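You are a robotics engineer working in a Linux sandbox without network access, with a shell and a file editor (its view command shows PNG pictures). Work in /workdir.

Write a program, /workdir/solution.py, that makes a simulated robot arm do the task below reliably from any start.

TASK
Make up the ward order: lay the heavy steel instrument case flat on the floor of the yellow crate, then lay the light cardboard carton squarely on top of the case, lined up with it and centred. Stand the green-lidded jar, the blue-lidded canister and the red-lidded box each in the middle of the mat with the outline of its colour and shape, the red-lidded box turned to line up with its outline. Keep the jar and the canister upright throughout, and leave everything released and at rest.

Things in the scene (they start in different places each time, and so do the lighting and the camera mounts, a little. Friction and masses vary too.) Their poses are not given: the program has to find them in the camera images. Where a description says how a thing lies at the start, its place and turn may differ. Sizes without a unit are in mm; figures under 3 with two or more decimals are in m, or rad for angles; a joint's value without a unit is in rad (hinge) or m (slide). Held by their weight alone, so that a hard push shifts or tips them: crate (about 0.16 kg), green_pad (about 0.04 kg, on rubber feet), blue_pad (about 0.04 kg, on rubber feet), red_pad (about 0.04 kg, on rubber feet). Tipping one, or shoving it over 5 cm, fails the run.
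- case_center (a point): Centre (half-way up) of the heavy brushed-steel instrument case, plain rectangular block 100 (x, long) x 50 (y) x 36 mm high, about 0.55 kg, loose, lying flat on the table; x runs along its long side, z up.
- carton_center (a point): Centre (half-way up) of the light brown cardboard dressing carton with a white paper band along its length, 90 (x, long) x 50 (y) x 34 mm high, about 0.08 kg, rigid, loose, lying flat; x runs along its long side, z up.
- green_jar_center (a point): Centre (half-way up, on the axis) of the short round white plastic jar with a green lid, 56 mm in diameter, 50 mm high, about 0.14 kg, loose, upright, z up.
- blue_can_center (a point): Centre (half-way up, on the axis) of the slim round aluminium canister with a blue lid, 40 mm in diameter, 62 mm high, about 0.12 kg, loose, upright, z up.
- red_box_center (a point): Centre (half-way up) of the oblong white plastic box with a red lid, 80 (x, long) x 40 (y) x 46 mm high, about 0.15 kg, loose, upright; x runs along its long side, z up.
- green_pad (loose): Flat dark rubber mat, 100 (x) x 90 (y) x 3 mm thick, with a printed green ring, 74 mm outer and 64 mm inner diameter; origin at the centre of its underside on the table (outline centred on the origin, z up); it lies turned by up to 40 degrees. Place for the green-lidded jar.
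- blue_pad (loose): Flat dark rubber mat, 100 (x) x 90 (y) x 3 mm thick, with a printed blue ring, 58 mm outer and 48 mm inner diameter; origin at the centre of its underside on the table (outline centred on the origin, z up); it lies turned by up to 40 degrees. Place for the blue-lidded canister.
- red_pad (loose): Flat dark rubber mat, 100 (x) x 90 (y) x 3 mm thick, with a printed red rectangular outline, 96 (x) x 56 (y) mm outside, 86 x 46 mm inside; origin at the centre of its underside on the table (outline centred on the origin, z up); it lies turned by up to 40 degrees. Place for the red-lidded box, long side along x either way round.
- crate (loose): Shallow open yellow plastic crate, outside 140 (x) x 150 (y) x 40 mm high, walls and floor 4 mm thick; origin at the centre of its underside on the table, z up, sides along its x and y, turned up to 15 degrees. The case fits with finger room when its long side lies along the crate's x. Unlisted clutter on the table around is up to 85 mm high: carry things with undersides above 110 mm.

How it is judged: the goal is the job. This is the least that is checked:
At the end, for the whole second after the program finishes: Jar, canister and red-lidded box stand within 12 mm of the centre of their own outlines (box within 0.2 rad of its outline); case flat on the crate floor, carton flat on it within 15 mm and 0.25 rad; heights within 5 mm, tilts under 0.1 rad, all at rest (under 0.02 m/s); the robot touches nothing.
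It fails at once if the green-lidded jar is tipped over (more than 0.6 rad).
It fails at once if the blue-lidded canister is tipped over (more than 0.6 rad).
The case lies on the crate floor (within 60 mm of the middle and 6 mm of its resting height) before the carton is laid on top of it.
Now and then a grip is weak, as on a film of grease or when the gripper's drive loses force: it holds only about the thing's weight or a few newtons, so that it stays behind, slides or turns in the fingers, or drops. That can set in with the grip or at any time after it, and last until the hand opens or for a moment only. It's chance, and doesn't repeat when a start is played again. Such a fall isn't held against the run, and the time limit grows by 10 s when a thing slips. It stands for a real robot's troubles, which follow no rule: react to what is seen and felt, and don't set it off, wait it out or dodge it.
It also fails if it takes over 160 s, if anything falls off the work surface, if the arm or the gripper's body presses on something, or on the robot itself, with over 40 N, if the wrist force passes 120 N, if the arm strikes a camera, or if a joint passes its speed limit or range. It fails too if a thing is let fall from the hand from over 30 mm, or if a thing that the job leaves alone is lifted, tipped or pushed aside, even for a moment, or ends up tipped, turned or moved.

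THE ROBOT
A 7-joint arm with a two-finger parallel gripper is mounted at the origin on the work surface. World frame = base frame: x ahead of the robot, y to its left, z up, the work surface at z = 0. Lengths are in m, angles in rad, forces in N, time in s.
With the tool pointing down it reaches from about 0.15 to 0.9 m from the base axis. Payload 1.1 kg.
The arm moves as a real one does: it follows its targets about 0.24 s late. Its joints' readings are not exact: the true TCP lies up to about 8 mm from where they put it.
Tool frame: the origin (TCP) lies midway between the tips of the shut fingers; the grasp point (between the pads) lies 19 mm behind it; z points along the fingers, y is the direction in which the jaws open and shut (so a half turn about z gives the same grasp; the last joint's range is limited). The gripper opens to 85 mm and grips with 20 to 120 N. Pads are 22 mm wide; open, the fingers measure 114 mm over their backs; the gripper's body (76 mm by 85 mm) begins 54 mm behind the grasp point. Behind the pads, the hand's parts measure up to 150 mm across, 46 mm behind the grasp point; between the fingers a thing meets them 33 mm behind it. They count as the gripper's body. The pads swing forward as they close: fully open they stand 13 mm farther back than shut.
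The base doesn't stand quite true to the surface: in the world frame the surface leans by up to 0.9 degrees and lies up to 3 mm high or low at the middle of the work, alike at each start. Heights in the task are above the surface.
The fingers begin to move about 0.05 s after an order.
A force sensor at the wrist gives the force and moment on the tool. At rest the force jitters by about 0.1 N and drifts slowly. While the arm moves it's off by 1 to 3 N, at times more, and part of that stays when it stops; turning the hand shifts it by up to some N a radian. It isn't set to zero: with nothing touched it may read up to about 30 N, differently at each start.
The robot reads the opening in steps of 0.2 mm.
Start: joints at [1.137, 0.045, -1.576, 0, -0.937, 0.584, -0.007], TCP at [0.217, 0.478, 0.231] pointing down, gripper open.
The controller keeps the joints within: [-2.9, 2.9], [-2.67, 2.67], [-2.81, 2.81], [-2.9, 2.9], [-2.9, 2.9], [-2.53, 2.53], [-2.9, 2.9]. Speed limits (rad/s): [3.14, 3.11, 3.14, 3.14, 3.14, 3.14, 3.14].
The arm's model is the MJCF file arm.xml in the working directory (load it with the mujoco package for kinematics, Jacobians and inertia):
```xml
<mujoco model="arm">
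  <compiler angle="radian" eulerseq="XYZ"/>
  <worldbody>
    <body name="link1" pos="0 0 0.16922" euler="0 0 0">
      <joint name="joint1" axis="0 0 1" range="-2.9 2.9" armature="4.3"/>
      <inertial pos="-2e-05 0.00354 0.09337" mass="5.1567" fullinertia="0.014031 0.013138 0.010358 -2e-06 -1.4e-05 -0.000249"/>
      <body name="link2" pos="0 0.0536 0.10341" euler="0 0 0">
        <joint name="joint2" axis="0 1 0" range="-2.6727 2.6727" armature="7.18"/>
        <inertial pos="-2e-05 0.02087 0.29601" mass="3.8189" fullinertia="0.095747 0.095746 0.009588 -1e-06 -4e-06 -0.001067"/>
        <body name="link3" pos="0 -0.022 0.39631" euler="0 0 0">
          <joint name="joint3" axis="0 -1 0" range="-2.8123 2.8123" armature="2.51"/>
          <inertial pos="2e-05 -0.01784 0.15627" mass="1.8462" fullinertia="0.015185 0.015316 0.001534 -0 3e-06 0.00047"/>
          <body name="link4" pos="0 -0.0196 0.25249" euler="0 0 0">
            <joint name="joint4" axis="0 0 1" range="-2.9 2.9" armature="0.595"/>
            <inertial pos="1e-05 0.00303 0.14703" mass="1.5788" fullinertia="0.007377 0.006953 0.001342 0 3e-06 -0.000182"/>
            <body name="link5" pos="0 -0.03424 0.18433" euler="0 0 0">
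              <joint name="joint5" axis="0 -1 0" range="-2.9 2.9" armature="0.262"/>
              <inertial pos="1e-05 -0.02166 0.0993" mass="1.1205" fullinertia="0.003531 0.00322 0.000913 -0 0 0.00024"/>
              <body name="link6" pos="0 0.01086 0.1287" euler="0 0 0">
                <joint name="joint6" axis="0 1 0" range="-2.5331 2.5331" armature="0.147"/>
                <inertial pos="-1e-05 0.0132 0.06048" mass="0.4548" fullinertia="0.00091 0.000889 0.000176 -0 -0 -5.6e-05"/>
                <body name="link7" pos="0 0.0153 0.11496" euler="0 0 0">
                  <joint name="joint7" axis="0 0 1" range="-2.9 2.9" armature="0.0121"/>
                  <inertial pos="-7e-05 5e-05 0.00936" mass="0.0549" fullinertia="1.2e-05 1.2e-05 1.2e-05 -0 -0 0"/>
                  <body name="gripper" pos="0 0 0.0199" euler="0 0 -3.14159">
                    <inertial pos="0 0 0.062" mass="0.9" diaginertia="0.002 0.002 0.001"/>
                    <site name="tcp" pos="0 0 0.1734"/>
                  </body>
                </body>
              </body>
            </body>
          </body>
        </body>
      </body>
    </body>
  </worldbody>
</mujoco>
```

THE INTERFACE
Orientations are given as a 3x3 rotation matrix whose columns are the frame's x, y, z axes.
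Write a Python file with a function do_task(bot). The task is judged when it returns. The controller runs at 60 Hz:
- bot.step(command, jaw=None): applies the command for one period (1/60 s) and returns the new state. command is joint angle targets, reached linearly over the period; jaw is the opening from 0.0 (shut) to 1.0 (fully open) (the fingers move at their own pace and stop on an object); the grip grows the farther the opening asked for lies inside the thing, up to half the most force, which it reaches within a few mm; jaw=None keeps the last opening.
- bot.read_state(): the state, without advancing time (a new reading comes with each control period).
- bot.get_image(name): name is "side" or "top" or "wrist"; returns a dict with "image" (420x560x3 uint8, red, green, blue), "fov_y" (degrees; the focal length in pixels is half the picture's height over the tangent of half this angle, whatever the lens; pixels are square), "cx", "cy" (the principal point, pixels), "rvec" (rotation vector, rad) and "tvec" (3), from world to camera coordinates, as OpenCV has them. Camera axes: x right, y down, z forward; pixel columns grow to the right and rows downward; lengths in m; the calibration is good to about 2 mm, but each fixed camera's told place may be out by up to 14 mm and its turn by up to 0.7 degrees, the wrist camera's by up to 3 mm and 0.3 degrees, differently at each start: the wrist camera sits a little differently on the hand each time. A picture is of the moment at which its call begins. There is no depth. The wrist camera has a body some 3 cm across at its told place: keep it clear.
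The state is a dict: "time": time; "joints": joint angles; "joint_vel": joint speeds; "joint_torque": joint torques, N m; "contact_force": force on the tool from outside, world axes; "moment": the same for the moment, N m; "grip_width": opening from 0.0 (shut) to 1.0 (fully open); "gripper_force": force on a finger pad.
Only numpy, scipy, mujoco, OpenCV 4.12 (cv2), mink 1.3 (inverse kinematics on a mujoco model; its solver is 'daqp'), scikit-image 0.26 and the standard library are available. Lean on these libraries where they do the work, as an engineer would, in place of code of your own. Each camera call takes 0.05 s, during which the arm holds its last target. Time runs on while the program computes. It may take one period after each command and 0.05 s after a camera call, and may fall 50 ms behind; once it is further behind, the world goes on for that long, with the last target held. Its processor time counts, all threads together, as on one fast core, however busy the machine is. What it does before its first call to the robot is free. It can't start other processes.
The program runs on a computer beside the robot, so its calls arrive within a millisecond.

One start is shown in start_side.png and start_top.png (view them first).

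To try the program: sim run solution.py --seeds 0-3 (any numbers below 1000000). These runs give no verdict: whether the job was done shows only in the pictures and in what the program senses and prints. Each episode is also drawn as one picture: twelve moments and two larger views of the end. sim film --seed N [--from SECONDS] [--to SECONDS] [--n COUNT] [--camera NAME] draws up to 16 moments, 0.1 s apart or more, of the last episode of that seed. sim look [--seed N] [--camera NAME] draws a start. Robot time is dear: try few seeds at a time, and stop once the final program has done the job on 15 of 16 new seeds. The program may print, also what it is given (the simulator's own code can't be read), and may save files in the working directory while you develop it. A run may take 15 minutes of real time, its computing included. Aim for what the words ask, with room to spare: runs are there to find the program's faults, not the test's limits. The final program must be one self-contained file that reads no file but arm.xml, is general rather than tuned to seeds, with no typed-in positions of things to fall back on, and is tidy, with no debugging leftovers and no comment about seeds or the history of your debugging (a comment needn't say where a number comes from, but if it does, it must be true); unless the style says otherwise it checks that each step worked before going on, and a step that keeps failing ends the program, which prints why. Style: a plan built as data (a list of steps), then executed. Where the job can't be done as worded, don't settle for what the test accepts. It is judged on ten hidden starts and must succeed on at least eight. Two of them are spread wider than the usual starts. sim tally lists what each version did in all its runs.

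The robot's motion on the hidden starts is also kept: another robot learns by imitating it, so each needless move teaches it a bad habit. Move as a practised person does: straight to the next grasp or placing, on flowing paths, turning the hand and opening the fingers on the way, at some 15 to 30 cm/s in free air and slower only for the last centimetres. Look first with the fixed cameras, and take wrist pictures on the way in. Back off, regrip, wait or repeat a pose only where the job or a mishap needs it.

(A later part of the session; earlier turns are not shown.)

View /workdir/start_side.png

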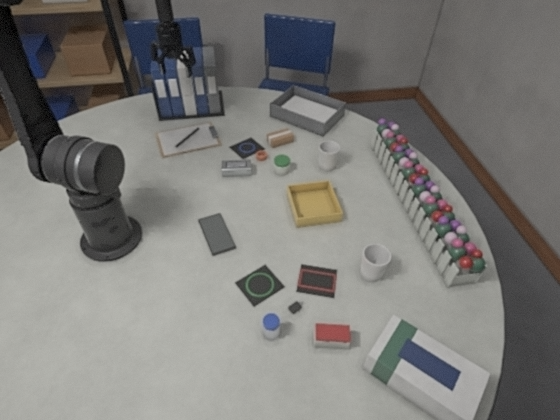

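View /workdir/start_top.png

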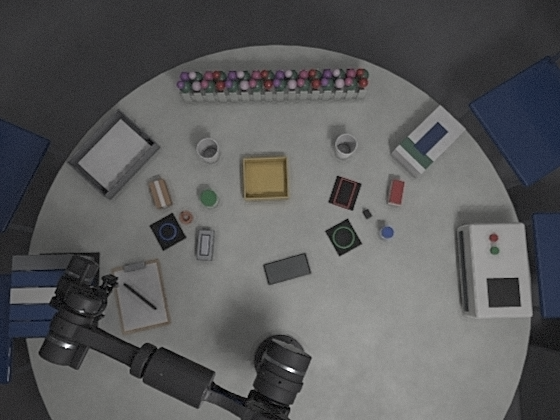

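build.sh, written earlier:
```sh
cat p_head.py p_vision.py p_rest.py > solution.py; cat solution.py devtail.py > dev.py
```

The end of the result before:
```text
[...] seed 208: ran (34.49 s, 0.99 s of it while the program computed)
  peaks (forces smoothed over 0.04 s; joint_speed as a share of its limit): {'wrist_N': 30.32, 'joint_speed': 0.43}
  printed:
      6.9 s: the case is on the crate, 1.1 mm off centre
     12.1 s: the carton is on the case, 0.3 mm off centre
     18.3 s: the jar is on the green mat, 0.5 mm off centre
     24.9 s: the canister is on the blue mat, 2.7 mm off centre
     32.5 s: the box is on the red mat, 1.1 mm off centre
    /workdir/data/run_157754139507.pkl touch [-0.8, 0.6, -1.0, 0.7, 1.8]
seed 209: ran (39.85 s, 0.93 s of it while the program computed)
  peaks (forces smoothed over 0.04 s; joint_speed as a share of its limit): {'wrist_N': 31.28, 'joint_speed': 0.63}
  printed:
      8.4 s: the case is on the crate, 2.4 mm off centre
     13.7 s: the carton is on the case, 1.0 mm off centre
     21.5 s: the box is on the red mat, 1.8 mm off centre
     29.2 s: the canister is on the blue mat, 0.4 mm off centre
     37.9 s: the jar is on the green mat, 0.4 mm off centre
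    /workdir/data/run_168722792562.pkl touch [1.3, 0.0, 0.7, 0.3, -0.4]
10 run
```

```bash
cd /workdir && sh build.sh; wc -l solution.py; sed -n 1,520p solution.py
```

```bash
cd /workdir && sed -n 521,1100p solution.py
```

```bash
cd /workdir && sed -n '1101,$p' solution.py; cat inject.py devtail.py; sim tally; ls pics | tail -30
```

```text
1263 solution.py
"""Make up the ward order: case into the crate, carton onto the case, three containers onto their mats.

The fixed cameras give a first map. On the way in to every grasp and placing, the wrist camera
fits a model of the thing's edges to correct it. The job is a list of Put steps, built by make_plan
and run by execute.
"""
from collections import deque
from copy import copy
from dataclasses import dataclass, field
from itertools import permutations, product

import cv2
import mink
import mujoco
import numpy as np
from scipy.spatial import cKDTree
from scipy.spatial.transform import Rotation

cv2.setNumThreads(1)

DT = 1 / 60
JAW_SPAN = 0.085
CLEARANCE = 0.128       # height of the lowest carried point in free travel
MAX_TWIST = 2.35        # most turn of the hand against the arm's own heading
FLAT = 0.15             # a measured tilt below this counts as none
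ATTEMPTS = 5


class StepFailed(Exception):
    """A step did not work this time; it may be tried again."""


class GiveUp(Exception):
    """The job cannot be carried on."""


# ---------------------------------------------------------------- geometry

def frame(position=(0, 0, 0), yaw=0.0):
    """Upright 4x4 pose."""
    c, s = np.cos(yaw), np.sin(yaw)
    pose = np.eye(4)
    pose[:2, :2] = [[c, -s], [s, c]]
    pose[:3, 3] = position
    return pose


def leaning(pitch):
    """4x4 pose turned about y, the direction in which the jaws move."""
    c, s = np.cos(pitch), np.sin(pitch)
    return np.array([[c, 0, s, 0], [0, 1, 0, 0], [-s, 0, c, 0], [0, 0, 0, 1]])


def twist(step):
    """4x4 pose from a shift and a rotation vector."""
    pose = frame(step[:3])
    pose[:3, :3] = Rotation.from_rotvec(step[3:]).as_matrix()
    return pose


def apply(pose, points):
    return points @ pose[:3, :3].T + pose[:3, 3]


def yaw_of(pose):
    return np.arctan2(pose[1, 0], pose[0, 0])


def tilt_of(pose):
    return np.arccos(np.clip(pose[2, 2], -1, 1))


def wrap(angle, period=2 * np.pi):
    return (angle + period / 2) % period - period / 2


def corners(xs, ys, zs):
    return np.array(list(product(xs, ys, zs)), float)


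# ---------------------------------------------------------------- what the things look like

# Each cue maps colour shares (r, g, b) and log brightness to a number that rises by about 1
# or more across an edge into that colour.
CUES = {
    "red": lambda r, g, b, lum: (r - g - np.maximum(g - b, 0)) / 0.10,
    "green": lambda r, g, b, lum: (g - np.maximum(r, b)) / 0.07,
    "blue": lambda r, g, b, lum: (b - np.maximum(r, g)) / 0.07,
    "yellow": lambda r, g, b, lum: (np.minimum(r, g) - b) / 0.10,
    "brown": lambda r, g, b, lum: np.maximum(np.minimum(g - b, 2 * (r - g) - (g - b)), 0) / 0.04,
    "orange": lambda r, g, b, lum: np.minimum(r - g, 2 * (g - b)) / 0.08,
    "dark": lambda r, g, b, lum: -lum / 0.25,
    "light": lambda r, g, b, lum: lum / 0.4,
}
SHARP_CUES = ("dark", "light")    # the cameras blur colour more than brightness


@dataclass
class Edge:
    """Points along an outline, with their outward normals, in the thing's frame."""
    cue: str
    points: np.ndarray
    normals: np.ndarray
    line: float = 0.0      # width of a drawn line; 0 for the border of a coloured area
    skirt: float = 0.0     # how far the area's colour goes on down the sides


def circle(diameter, z, count=36):
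    angle = np.arange(count) * 2 * np.pi / count
    normals = np.c_[np.cos(angle), np.sin(angle), np.zeros(count)]
    return normals * diameter / 2 + [0, 0, z], normals


def rectangle(length, width, z, y=0.0, count=(12, 7)):
    points, normals = [], []
    for sign in (1, -1):
        for u in np.linspace(-0.45, 0.45, count[0]):
            points.append([u * length, y + sign * width / 2, z])
            normals.append([0, sign, 0])
        for u in np.linspace(-0.40, 0.40, count[1]):
            points.append([sign * length / 2, y + u * width, z])
            normals.append([sign, 0, 0])
    return np.array(points), np.array(normals, float)


@dataclass
class Shape:
    """A thing's size and looks. Its frame has the origin in the middle of its underside."""
    size: tuple
    edges: list
    fill: str = None               # cue that covers most of its top
    round: bool = False
    max_turn: float = np.pi / 2    # how far it may lie turned from the world's x axis
    grip_height: float = 0.0       # fingertips above its underside
    min_score: float = 0.07        # least score that counts as finding it
    wall: float = 0.0              # thickness of its walls, if it is hollow
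    seat: float = 0.0              # height of the face that other things are put on

    @property
    def is_mat(self):
        return self.size[2] < 0.01

    @property
    def lined(self):
        """Whether it has a drawn line, whose size in a picture gives a good range."""
        return self.edges[0].line > 0

    def hull(self):
        length, width, height = self.size
        if self.round:
            return np.vstack([circle(width, z, 16)[0] for z in (0, height)])
        return corners((-length / 2, length / 2), (-width / 2, width / 2), (0, height))

    def distance(self, points):
        """How far points in its frame are outside it (negative inside)."""
        length, width, height = self.size
        if self.round:
            aside = np.hypot(points[..., 0], points[..., 1]) - width / 2
        else:
            aside = np.maximum(np.abs(points[..., 0]) - length / 2, np.abs(points[..., 1]) - width / 2)
        if self.wall:
            aside = np.maximum(aside, -aside - self.wall)
        return np.maximum(aside, points[..., 2] - height)


def mat(edges, is_round=False):
    return Shape((0.100, 0.090, 0.003), edges, "dark", round=is_round, seat=0.003)


def ring_mat(colour, diameter):
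    return mat([Edge(cue, *circle(diameter, 0.003), line=0.005) for cue in ("light", colour)], True)


# The lids and the crate show a little smaller in the pictures than they are.
SHAPES = {
    "case": Shape((0.100, 0.050, 0.036),
                  [Edge("dark", *rectangle(0.0672, 0.0272, 0.036, count=(14, 8)), line=0.0025)],
                  grip_height=0.010, min_score=0.3, seat=0.036),
    "carton": Shape((0.090, 0.050, 0.034),
                    [Edge("brown", *rectangle(0.090, 0.0175, 0.034, y, count=(9, 3)), skirt=0.034)
                     for y in (-0.01625, 0.01625)], "brown",
                    grip_height=0.010, min_score=0.04),
    "jar": Shape((0.056, 0.056, 0.050), [Edge("green", *circle(0.0545, 0.050), skirt=0.005)], "green",
                 round=True, grip_height=0.020),
    "canister": Shape((0.040, 0.040, 0.062), [Edge("blue", *circle(0.0386, 0.062), skirt=0.008)], "blue",
                      round=True, grip_height=0.028, min_score=0.2),
    "box": Shape((0.080, 0.040, 0.046), [Edge("red", *rectangle(0.079, 0.039, 0.046), skirt=0.003)], "red",
                 grip_height=0.015, min_score=0.15),
    "green mat": ring_mat("green", 0.069),
    "blue mat": ring_mat("blue", 0.053),
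    "red mat": mat([Edge("red", *rectangle(0.091, 0.051, 0.003), line=0.005),
                    Edge("dark", *rectangle(0.100, 0.090, 0.003, count=(9, 9)))]),
    "crate": Shape((0.140, 0.150, 0.040),
                   [Edge("yellow", *rectangle(0.1384, 0.1484, 0.040, count=(12, 12)), skirt=0.036)], "yellow",
                   max_turn=np.pi / 4, wall=0.004, seat=0.004),
}

# Loose clutter that can stand close to the things of the job.
CUP = Shape((0.071, 0.071, 0.085), [], round=True)
TAPE = Shape((0.040, 0.040, 0.023), [Edge("orange", *circle(0.038, 0.022), skirt=0.022)], "orange",
             round=True, min_score=0.03)
CLIP = Shape((0.044, 0.044, 0.016), [Edge("dark", *circle(0.028, 0.015), skirt=0.015)], "dark",
             round=True, min_score=0.3)
FURNITURE_HEIGHT = 0.065


# ---------------------------------------------------------------- vision

EDGE_NOISE = 1.5    # pixels; generous, as neighbouring points err alike
CELL = 0.003
NUDGE = 1e-4
NUDGES = [twist(step) for step in NUDGE * np.eye(6)]


class View:
    """One picture with its camera, and the parts of it known to be hidden."""

    def __init__(self, shot):
        self.image = shot["image"]
        self.focal = self.image.shape[0] / 2 / np.tan(np.radians(shot["fov_y"]) / 2)
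        self.centre = np.array([shot["cx"], shot["cy"]])
        self.to_camera = twist(np.r_[shot["tvec"], shot["rvec"]])
        self.eye = np.linalg.inv(self.to_camera)[:3, 3]
        self.clear = np.zeros(self.image.shape[:2], np.uint8)
        self.clear[2:-2, 2:-2] = 1
        r, g, b = cv2.split(cv2.GaussianBlur(shot["image"].astype(np.float32), (3, 3), 0.6))
        total = r + g + b + 45
        self._channels = r / total, g / total, b / total, cv2.log(total)
        self._cues = {}

    def project(self, points):
        p = apply(self.to_camera, points)
        return self.focal * p[..., :2] / np.maximum(p[..., 2:], 0.01) + self.centre

    def on_plane(self, pixels, z):
        """Where the rays through these pixels meet the level plane at height z."""
        rays = np.c_[(pixels - self.centre) / self.focal, np.ones(len(pixels))] @ self.to_camera[:3, :3]
        return self.eye + rays * (z - self.eye[2]) / rays[:, 2:]

    def hide(self, points):
        """Mark as hidden what lies behind the convex body with these corners."""
        outline = cv2.convexHull(np.round(self.project(points)).astype(np.int32))
        cv2.fillConvexPoly(self.clear, outline, 0)
        cv2.polylines(self.clear, [outline], True, 0, 9)

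    def without(self, shape, pose):
        """This view with a thing, and what is behind it, hidden."""
        view = copy(self)
        view.clear = self.clear.copy()
        view.hide(apply(pose, shape.hull()))
        return view

    def without_lines(self, shape, pose):
        """This view with the lines drawn on a thing hidden."""
        view = copy(self)
        view.clear = self.clear.copy()
        for edge in shape.edges:
            if edge.line:
                _, pixels, _, scale = self.trace(edge, pose)
                outline = cv2.convexHull(np.round(pixels).astype(np.int32))
                cv2.polylines(view.clear, [outline], True, 0, int(edge.line * scale.mean()) + 2)
        return view

    def cue(self, name):
        if name not in self._cues:
            self._cues[name] = CUES[name](*self._channels)
        return self._cues[name]

    @staticmethod
    def sample(image, pixels):
        grid = np.ascontiguousarray(pixels, np.float32).reshape(len(pixels), -1, 2)
        return cv2.remap(image, grid, None, cv2.INTER_LINEAR).reshape(pixels.shape[:-1])

    def trace(self, edge, pose):
        """An edge as seen from here: its points in the thing's frame, their pixels,
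        their unit normals in the picture, and the pixels per metre along those."""
        eye = apply(np.linalg.inv(pose), self.eye)
        facing = np.sum((eye - edge.points) * edge.normals, axis=1) > 0
        outer = np.sum(edge.points * edge.normals, axis=1) > 0
        points = edge.points - np.outer(facing & outer, [0, 0, edge.skirt])
        pixels = self.project(apply(pose, points))
        along = self.project(apply(pose, points + 1e-3 * edge.normals[:, [1, 0, 2]] * [-1, 1, 0])) - pixels
        across = self.project(apply(pose, points + 1e-3 * edge.normals)) - pixels
        normals = along[:, ::-1] * [1, -1] / (np.linalg.norm(along, axis=1, keepdims=True) + 1e-9)
        scale = np.sum(normals * across, axis=1) / 1e-3
        return points, pixels, normals * np.sign(scale)[:, None], np.abs(scale)

    def response(self, edge, pixels, normals, scale, blur=0.0):
        """How much the picture looks like this edge at these pixels (points x trials x 2),
        and whether each is in plain view."""
        cue = self.cue(edge.cue)
        blur = max(blur, 1.5 if edge.cue in SHARP_CUES else 2.2)
        if edge.line:
            half = (normals * (edge.line * scale / 4)[:, None])[:, None]
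            side = 2 * half + blur * normals[:, None]
            inner = self.sample(cue, pixels - half) - self.sample(cue, pixels - side)
            outer = self.sample(cue, pixels + half) - self.sample(cue, pixels + side)
            value = 0.8 * np.minimum(inner, outer) + 0.2 * np.maximum(inner, outer)
        else:
            side = blur * normals[:, None]
            value = self.sample(cue, pixels - side) - self.sample(cue, pixels + side)
        seen = self.sample(self.clear, pixels) > 0
        return value * seen, seen

    def shows_top(self, shape, pose):
        """Whether the whole top of the shape at this pose has its colour."""
        rim = shape.edges[0].points
        pixels = self.project(apply(pose, np.vstack([rim * [size, size, 1] for size in (0.85, 0.5)])))
        seen = self.sample(self.clear, pixels) > 0
        return seen.mean() > 0.6 and np.mean(self.sample(self.cue(shape.fill), pixels)[seen] > 0.4) > 0.95

    def share_in_view(self, shape, pose):
        pixels = np.vstack([self.project(apply(pose, edge.points)) for edge in shape.edges])
        return self.sample(self.clear, pixels).mean()


def search(view, shape, pose, radius, turns):
    """Try the shape on a level grid round a pose, at several turns. Returns (score, best pose)."""
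    step = 1.2 * np.linalg.norm(view.eye - pose[:3, 3]) / view.focal
    step = max(0.8 * step, radius / 16)
    ticks = np.arange(-np.ceil(radius / step), np.ceil(radius / step) + 1) * step
    shifts = corners(ticks, ticks, [0])
    best = (-np.inf, pose)
    for turn in turns:
        turned = pose @ frame(yaw=turn)
        total = 0.0
        for edge in shape.edges:
            points, _, normals, scale = view.trace(edge, turned)
            pixels = view.project(apply(turned, points)[:, None] + shifts)
            value, _ = view.response(edge, pixels, normals, scale, step * scale.mean())
            total = total + np.tanh(2 * np.maximum(value, -0.15)).mean(axis=0) / len(shape.edges)
        i = np.argmax(total)
        if total[i] > best[0]:
            best = (total[i], frame(shifts[i]) @ turned)
    return best


def fit(view, shape, pose, covariance, reaches=(6, 3, 2), prior=None):
    """Pull the shape's edges onto those in the picture, weighed against a prior pose.

    Returns the pose, its covariance (in the thing's frame), the share of the edges in view
    and the share of those that were matched."""
    prior = pose if prior is None else prior
    stiffness = np.linalg.inv(covariance)
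    for reach in reaches:
        offsets = np.arange(-reach - 0.5, reach + 0.6, 0.5)
        rows, gaps, in_view, count = [], [], 0, 0
        for edge in shape.edges:
            points, pixels, normals, scale = view.trace(edge, pose)
            trials = pixels[:, None] + offsets[:, None] * normals[:, None]
            value, seen = view.response(edge, trials, normals, scale)
            peak = 1 + np.argmax(value[:, 1:-1], axis=1)
            low, top, high = (value[np.arange(len(peak)), peak + k] for k in (-1, 0, 1))
            good = seen.all(axis=1) & (top > 0.2) & (top >= low) & (top >= high)
            gap = offsets[peak] + 0.25 * (high - low) / np.maximum(2 * top - low - high, 1e-6)
            moved = [view.project(apply(pose @ nudge, points)) - pixels for nudge in NUDGES]
            rows.append((np.einsum("kij,ij->ik", moved, normals) / NUDGE)[good])
            gaps.append(gap[good])
            in_view += seen.all(axis=1).sum()
            count += len(points)
        rows, gaps = np.vstack(rows), np.concatenate(gaps)
        back = np.linalg.inv(pose) @ prior
        pull = stiffness @ np.r_[back[:3, 3], Rotation.from_matrix(back[:3, :3]).as_rotvec()]
        step = np.zeros(6)
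        for tolerance in (reach, reach / 2, 1.0, 0.7):
            weights = 1 / (1 + ((gaps - rows @ step) / tolerance) ** 2) / EDGE_NOISE ** 2
            information = stiffness + rows.T @ (rows * weights[:, None])
            step = np.linalg.solve(information, pull + rows.T @ (gaps * weights))
        pose = pose @ twist(step)
    matched = np.sum(np.abs(gaps - rows @ step) < max(1.5, 0.001 * scale.mean()))
    return pose, np.linalg.inv(information), in_view / count, matched / max(in_view, 1)


def upright_at(view, shape, pose, z):
    """The upright pose at height z whose top is on the same line of sight as this one's."""
    top = view.project(apply(pose, np.array([[0, 0, shape.size[2]]])))
    return frame([*view.on_plane(top, z + shape.size[2])[0, :2], z], yaw_of(pose))


def spread(xy, z, yaw, tilt=1e-4):
    return np.diag(np.square([xy, xy, z, tilt, tilt, yaw]))


def in_workspace(points, margin=0.0):
    reach = np.hypot(points[..., 0], points[..., 1])
    return (reach > 0.2) & (reach < 0.82 + margin) & (points[..., 0] > 0.1)


def band_pass(image, edge):
    return image - cv2.GaussianBlur(image, (0, 0), 1.5 if edge.line and edge.cue in SHARP_CUES else 4.0)


def stencil(edges, turn, cell):
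    """What these edges look like from above, as a filter for a grid of this cell size."""
    half = int(max(np.linalg.norm(edge.points[:, :2], axis=1).max() for edge in edges) / cell) + 7
    drawing = np.zeros((2 * half + 1, 2 * half + 1), np.uint8)
    for edge in edges:
        spots = apply(frame(yaw=turn), edge.points)[:, [1, 0]] / cell + half
        outline = cv2.convexHull(np.round(16 * spots).astype(np.int32))
        if edge.line:
            cv2.polylines(drawing, [outline], True, 255, 1, cv2.LINE_AA, 4)
        else:
            cv2.fillConvexPoly(drawing, outline, 255, cv2.LINE_AA, 4)
    kernel = band_pass(drawing.astype(np.float32), edges[0])
    return kernel / np.abs(kernel).sum()


def table_grid(z):
    """Points CELL apart over the part of the table in reach, at height z."""
    axes = np.arange(0.08, 0.92, CELL), np.arange(-0.7, 0.7, CELL), [z]
    return np.stack(np.meshgrid(*axes, indexing="ij"), axis=-1)[:, :, 0]


def evidence(view, shape, pose):
    """How well the edges show at this pose, each point counting no more than the one opposite
    unless that is hidden."""
    scores = []
    for edge in shape.edges:
        _, pixels, normals, scale = view.trace(edge, pose)
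        trials = pixels[:, None] + np.array([-0.7, 0, 0.7])[:, None] * normals[:, None]
        value, seen = view.response(edge, trials, normals, scale)
        value = np.tanh(2 * value.max(axis=1)).reshape(2, -1)
        seen = seen.all(axis=1).reshape(2, -1)
        scores.append(np.where(seen.all(axis=0), value.min(axis=0), 0.7 * value.sum(axis=0)).mean())
    return np.mean(scores)


def detect(view, shape, z=0.0, allowed=in_workspace, tries=8):
    """Find a shape anywhere in a picture, its underside at height z. Returns (score, pose)."""
    first = shape.edges[0]
    grid = table_grid(z + shape.size[2])
    pixels = view.project(grid)
    clear = view.sample(view.clear, pixels)
    layer = band_pass(view.sample(view.cue(first.cue), pixels), first)
    layer = np.tanh((4 if first.line else 1) * layer) * clear
    turns = [0.0] if shape.round else np.arange(-shape.max_turn, shape.max_turn, 0.2)
    edges = [edge for edge in shape.edges if edge.cue == first.cue]
    heat = np.array([cv2.filter2D(layer, -1, stencil(edges, turn, CELL)) for turn in turns])
    peak = heat.max(axis=0) * allowed(grid)
    if shape.fill:
        fill = view.sample(view.cue(shape.fill), pixels)
        fill = np.clip(fill - np.median(fill[(clear > 0) & in_workspace(grid)][::7]), 0, 1)
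        peak *= cv2.blur(fill, (int(0.7 * shape.size[1] / CELL),) * 2)
    rows, cols = np.nonzero((peak == cv2.dilate(peak, np.ones((9, 9)))) & (peak > 0.01))
    best = (0.0, None)
    for i in np.argsort(-peak[rows, cols])[:tries]:
        if np.sqrt(peak[rows[i], cols[i]]) < best[0]:
            break
        pose = frame([*grid[rows[i], cols[i], :2], z], turns[np.argmax(heat[:, rows[i], cols[i]])])
        _, pose = search(view, shape, pose, 0.005 if first.line else 0.009, [0.0] if shape.round else [-0.1, 0, 0.1])
        pose = fit(view, shape, pose, spread(0.01, 1e-4, 0.2), reaches=(2, 2))[0]
        score = evidence(view, shape, pose) * np.sqrt(peak[rows[i], cols[i]])
        if score > best[0]:
            best = (score, pose)
    return best


def finger_setback(opening):
    """How far the pads stand back from where they are when shut."""
    return 0.013 * (opening / JAW_SPAN) ** 2.5


def hide_hand(view, hand, opening):
    """Mark the gripper's own parts in a wrist picture."""
    back = finger_setback(opening)
    view.hide(apply(hand, corners((-0.02, 0.02), (-0.06, 0.06), (0.08, 0.09))))
    for side in (-1, 1):
        inner = side * opening / 2
        view.hide(apply(hand, corners((-0.012, 0.012), (inner, inner + side * 0.012), (back, 0.05))))
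        view.hide(apply(hand, corners((-0.018, 0.018), (inner, side * 0.09), (0.04 + back, 0.08))))


def find_cups(view, count=2):
    """Poses of the cups, by their rims: rings of edges of either sign."""
    grid = table_grid(CUP.size[2])
    pixels = view.project(grid)
    dark = view.sample(view.cue("dark"), pixels)
    slope = (cv2.Sobel(dark, -1, 1, 0) + 1j * cv2.Sobel(dark, -1, 0, 1)) / 8
    lines = slope ** 2 / (np.abs(slope) ** 2 + 0.06 ** 2) * view.sample(view.clear, pixels)
    ticks = np.arange(-16, 17)
    offsets = ticks + 1j * ticks[:, None]
    ring = np.exp(-0.5 * (np.abs(offsets) - (CUP.size[0] / 2 - 0.002) / CELL) ** 2)
    kernel = ring / ring.sum() * np.exp(2j * np.angle(offsets))
    votes = sum(cv2.filter2D(np.float32(part(lines)), -1, part(kernel)) for part in (np.real, np.imag))
    votes *= in_workspace(grid, margin=0.07) & (np.abs(grid[..., 1]) < 0.55)
    cups = []
    for _ in range(count):
        spot = grid[np.unravel_index(votes.argmax(), votes.shape)]
        cups.append(frame([*spot[:2], 0]))
        votes[np.linalg.norm(grid - spot, axis=-1) < CUP.size[0]] = 0
    return cups


def find_furniture(view):
    """Places (x, y) where the unhidden part of a picture shows the rims of something large.
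    Shadows have no rims."""
    grid = table_grid(FURNITURE_HEIGHT / 2)
    pixels = view.project(grid)
    dark, window = view.sample(view.cue("dark"), pixels), np.ones((5, 5), np.uint8)
    thin = np.maximum(*(cv2.morphologyEx(dark, op, window) for op in (cv2.MORPH_TOPHAT, cv2.MORPH_BLACKHAT)))
    thin = (thin > 0.25) * view.sample(view.clear, pixels).astype(np.float32)
    _, labels, stats, _ = cv2.connectedComponentsWithStats(np.uint8(cv2.blur(thin, (5, 5)) > 0.35))
    large = stats[:, [cv2.CC_STAT_WIDTH, cv2.CC_STAT_HEIGHT]].max(axis=1) * CELL > 0.06
    return grid[large[labels] & (labels > 0)][:, :2]


# ---------------------------------------------------------------- the map of the table

@dataclass(eq=False)
class Thing:
    name: str
    shape: Shape
    pose: np.ndarray
    covariance: np.ndarray = field(default_factory=lambda: spread(0.02, 0.007, 0.05))
    lift: float = 0.0            # height of its underside above the table
    sighted: bool = False        # whether the wrist camera has seen it where it is now
    mapped: np.ndarray = None    # where a fixed camera put it, until the wrist camera has seen it

    @property
    def middle(self):
```

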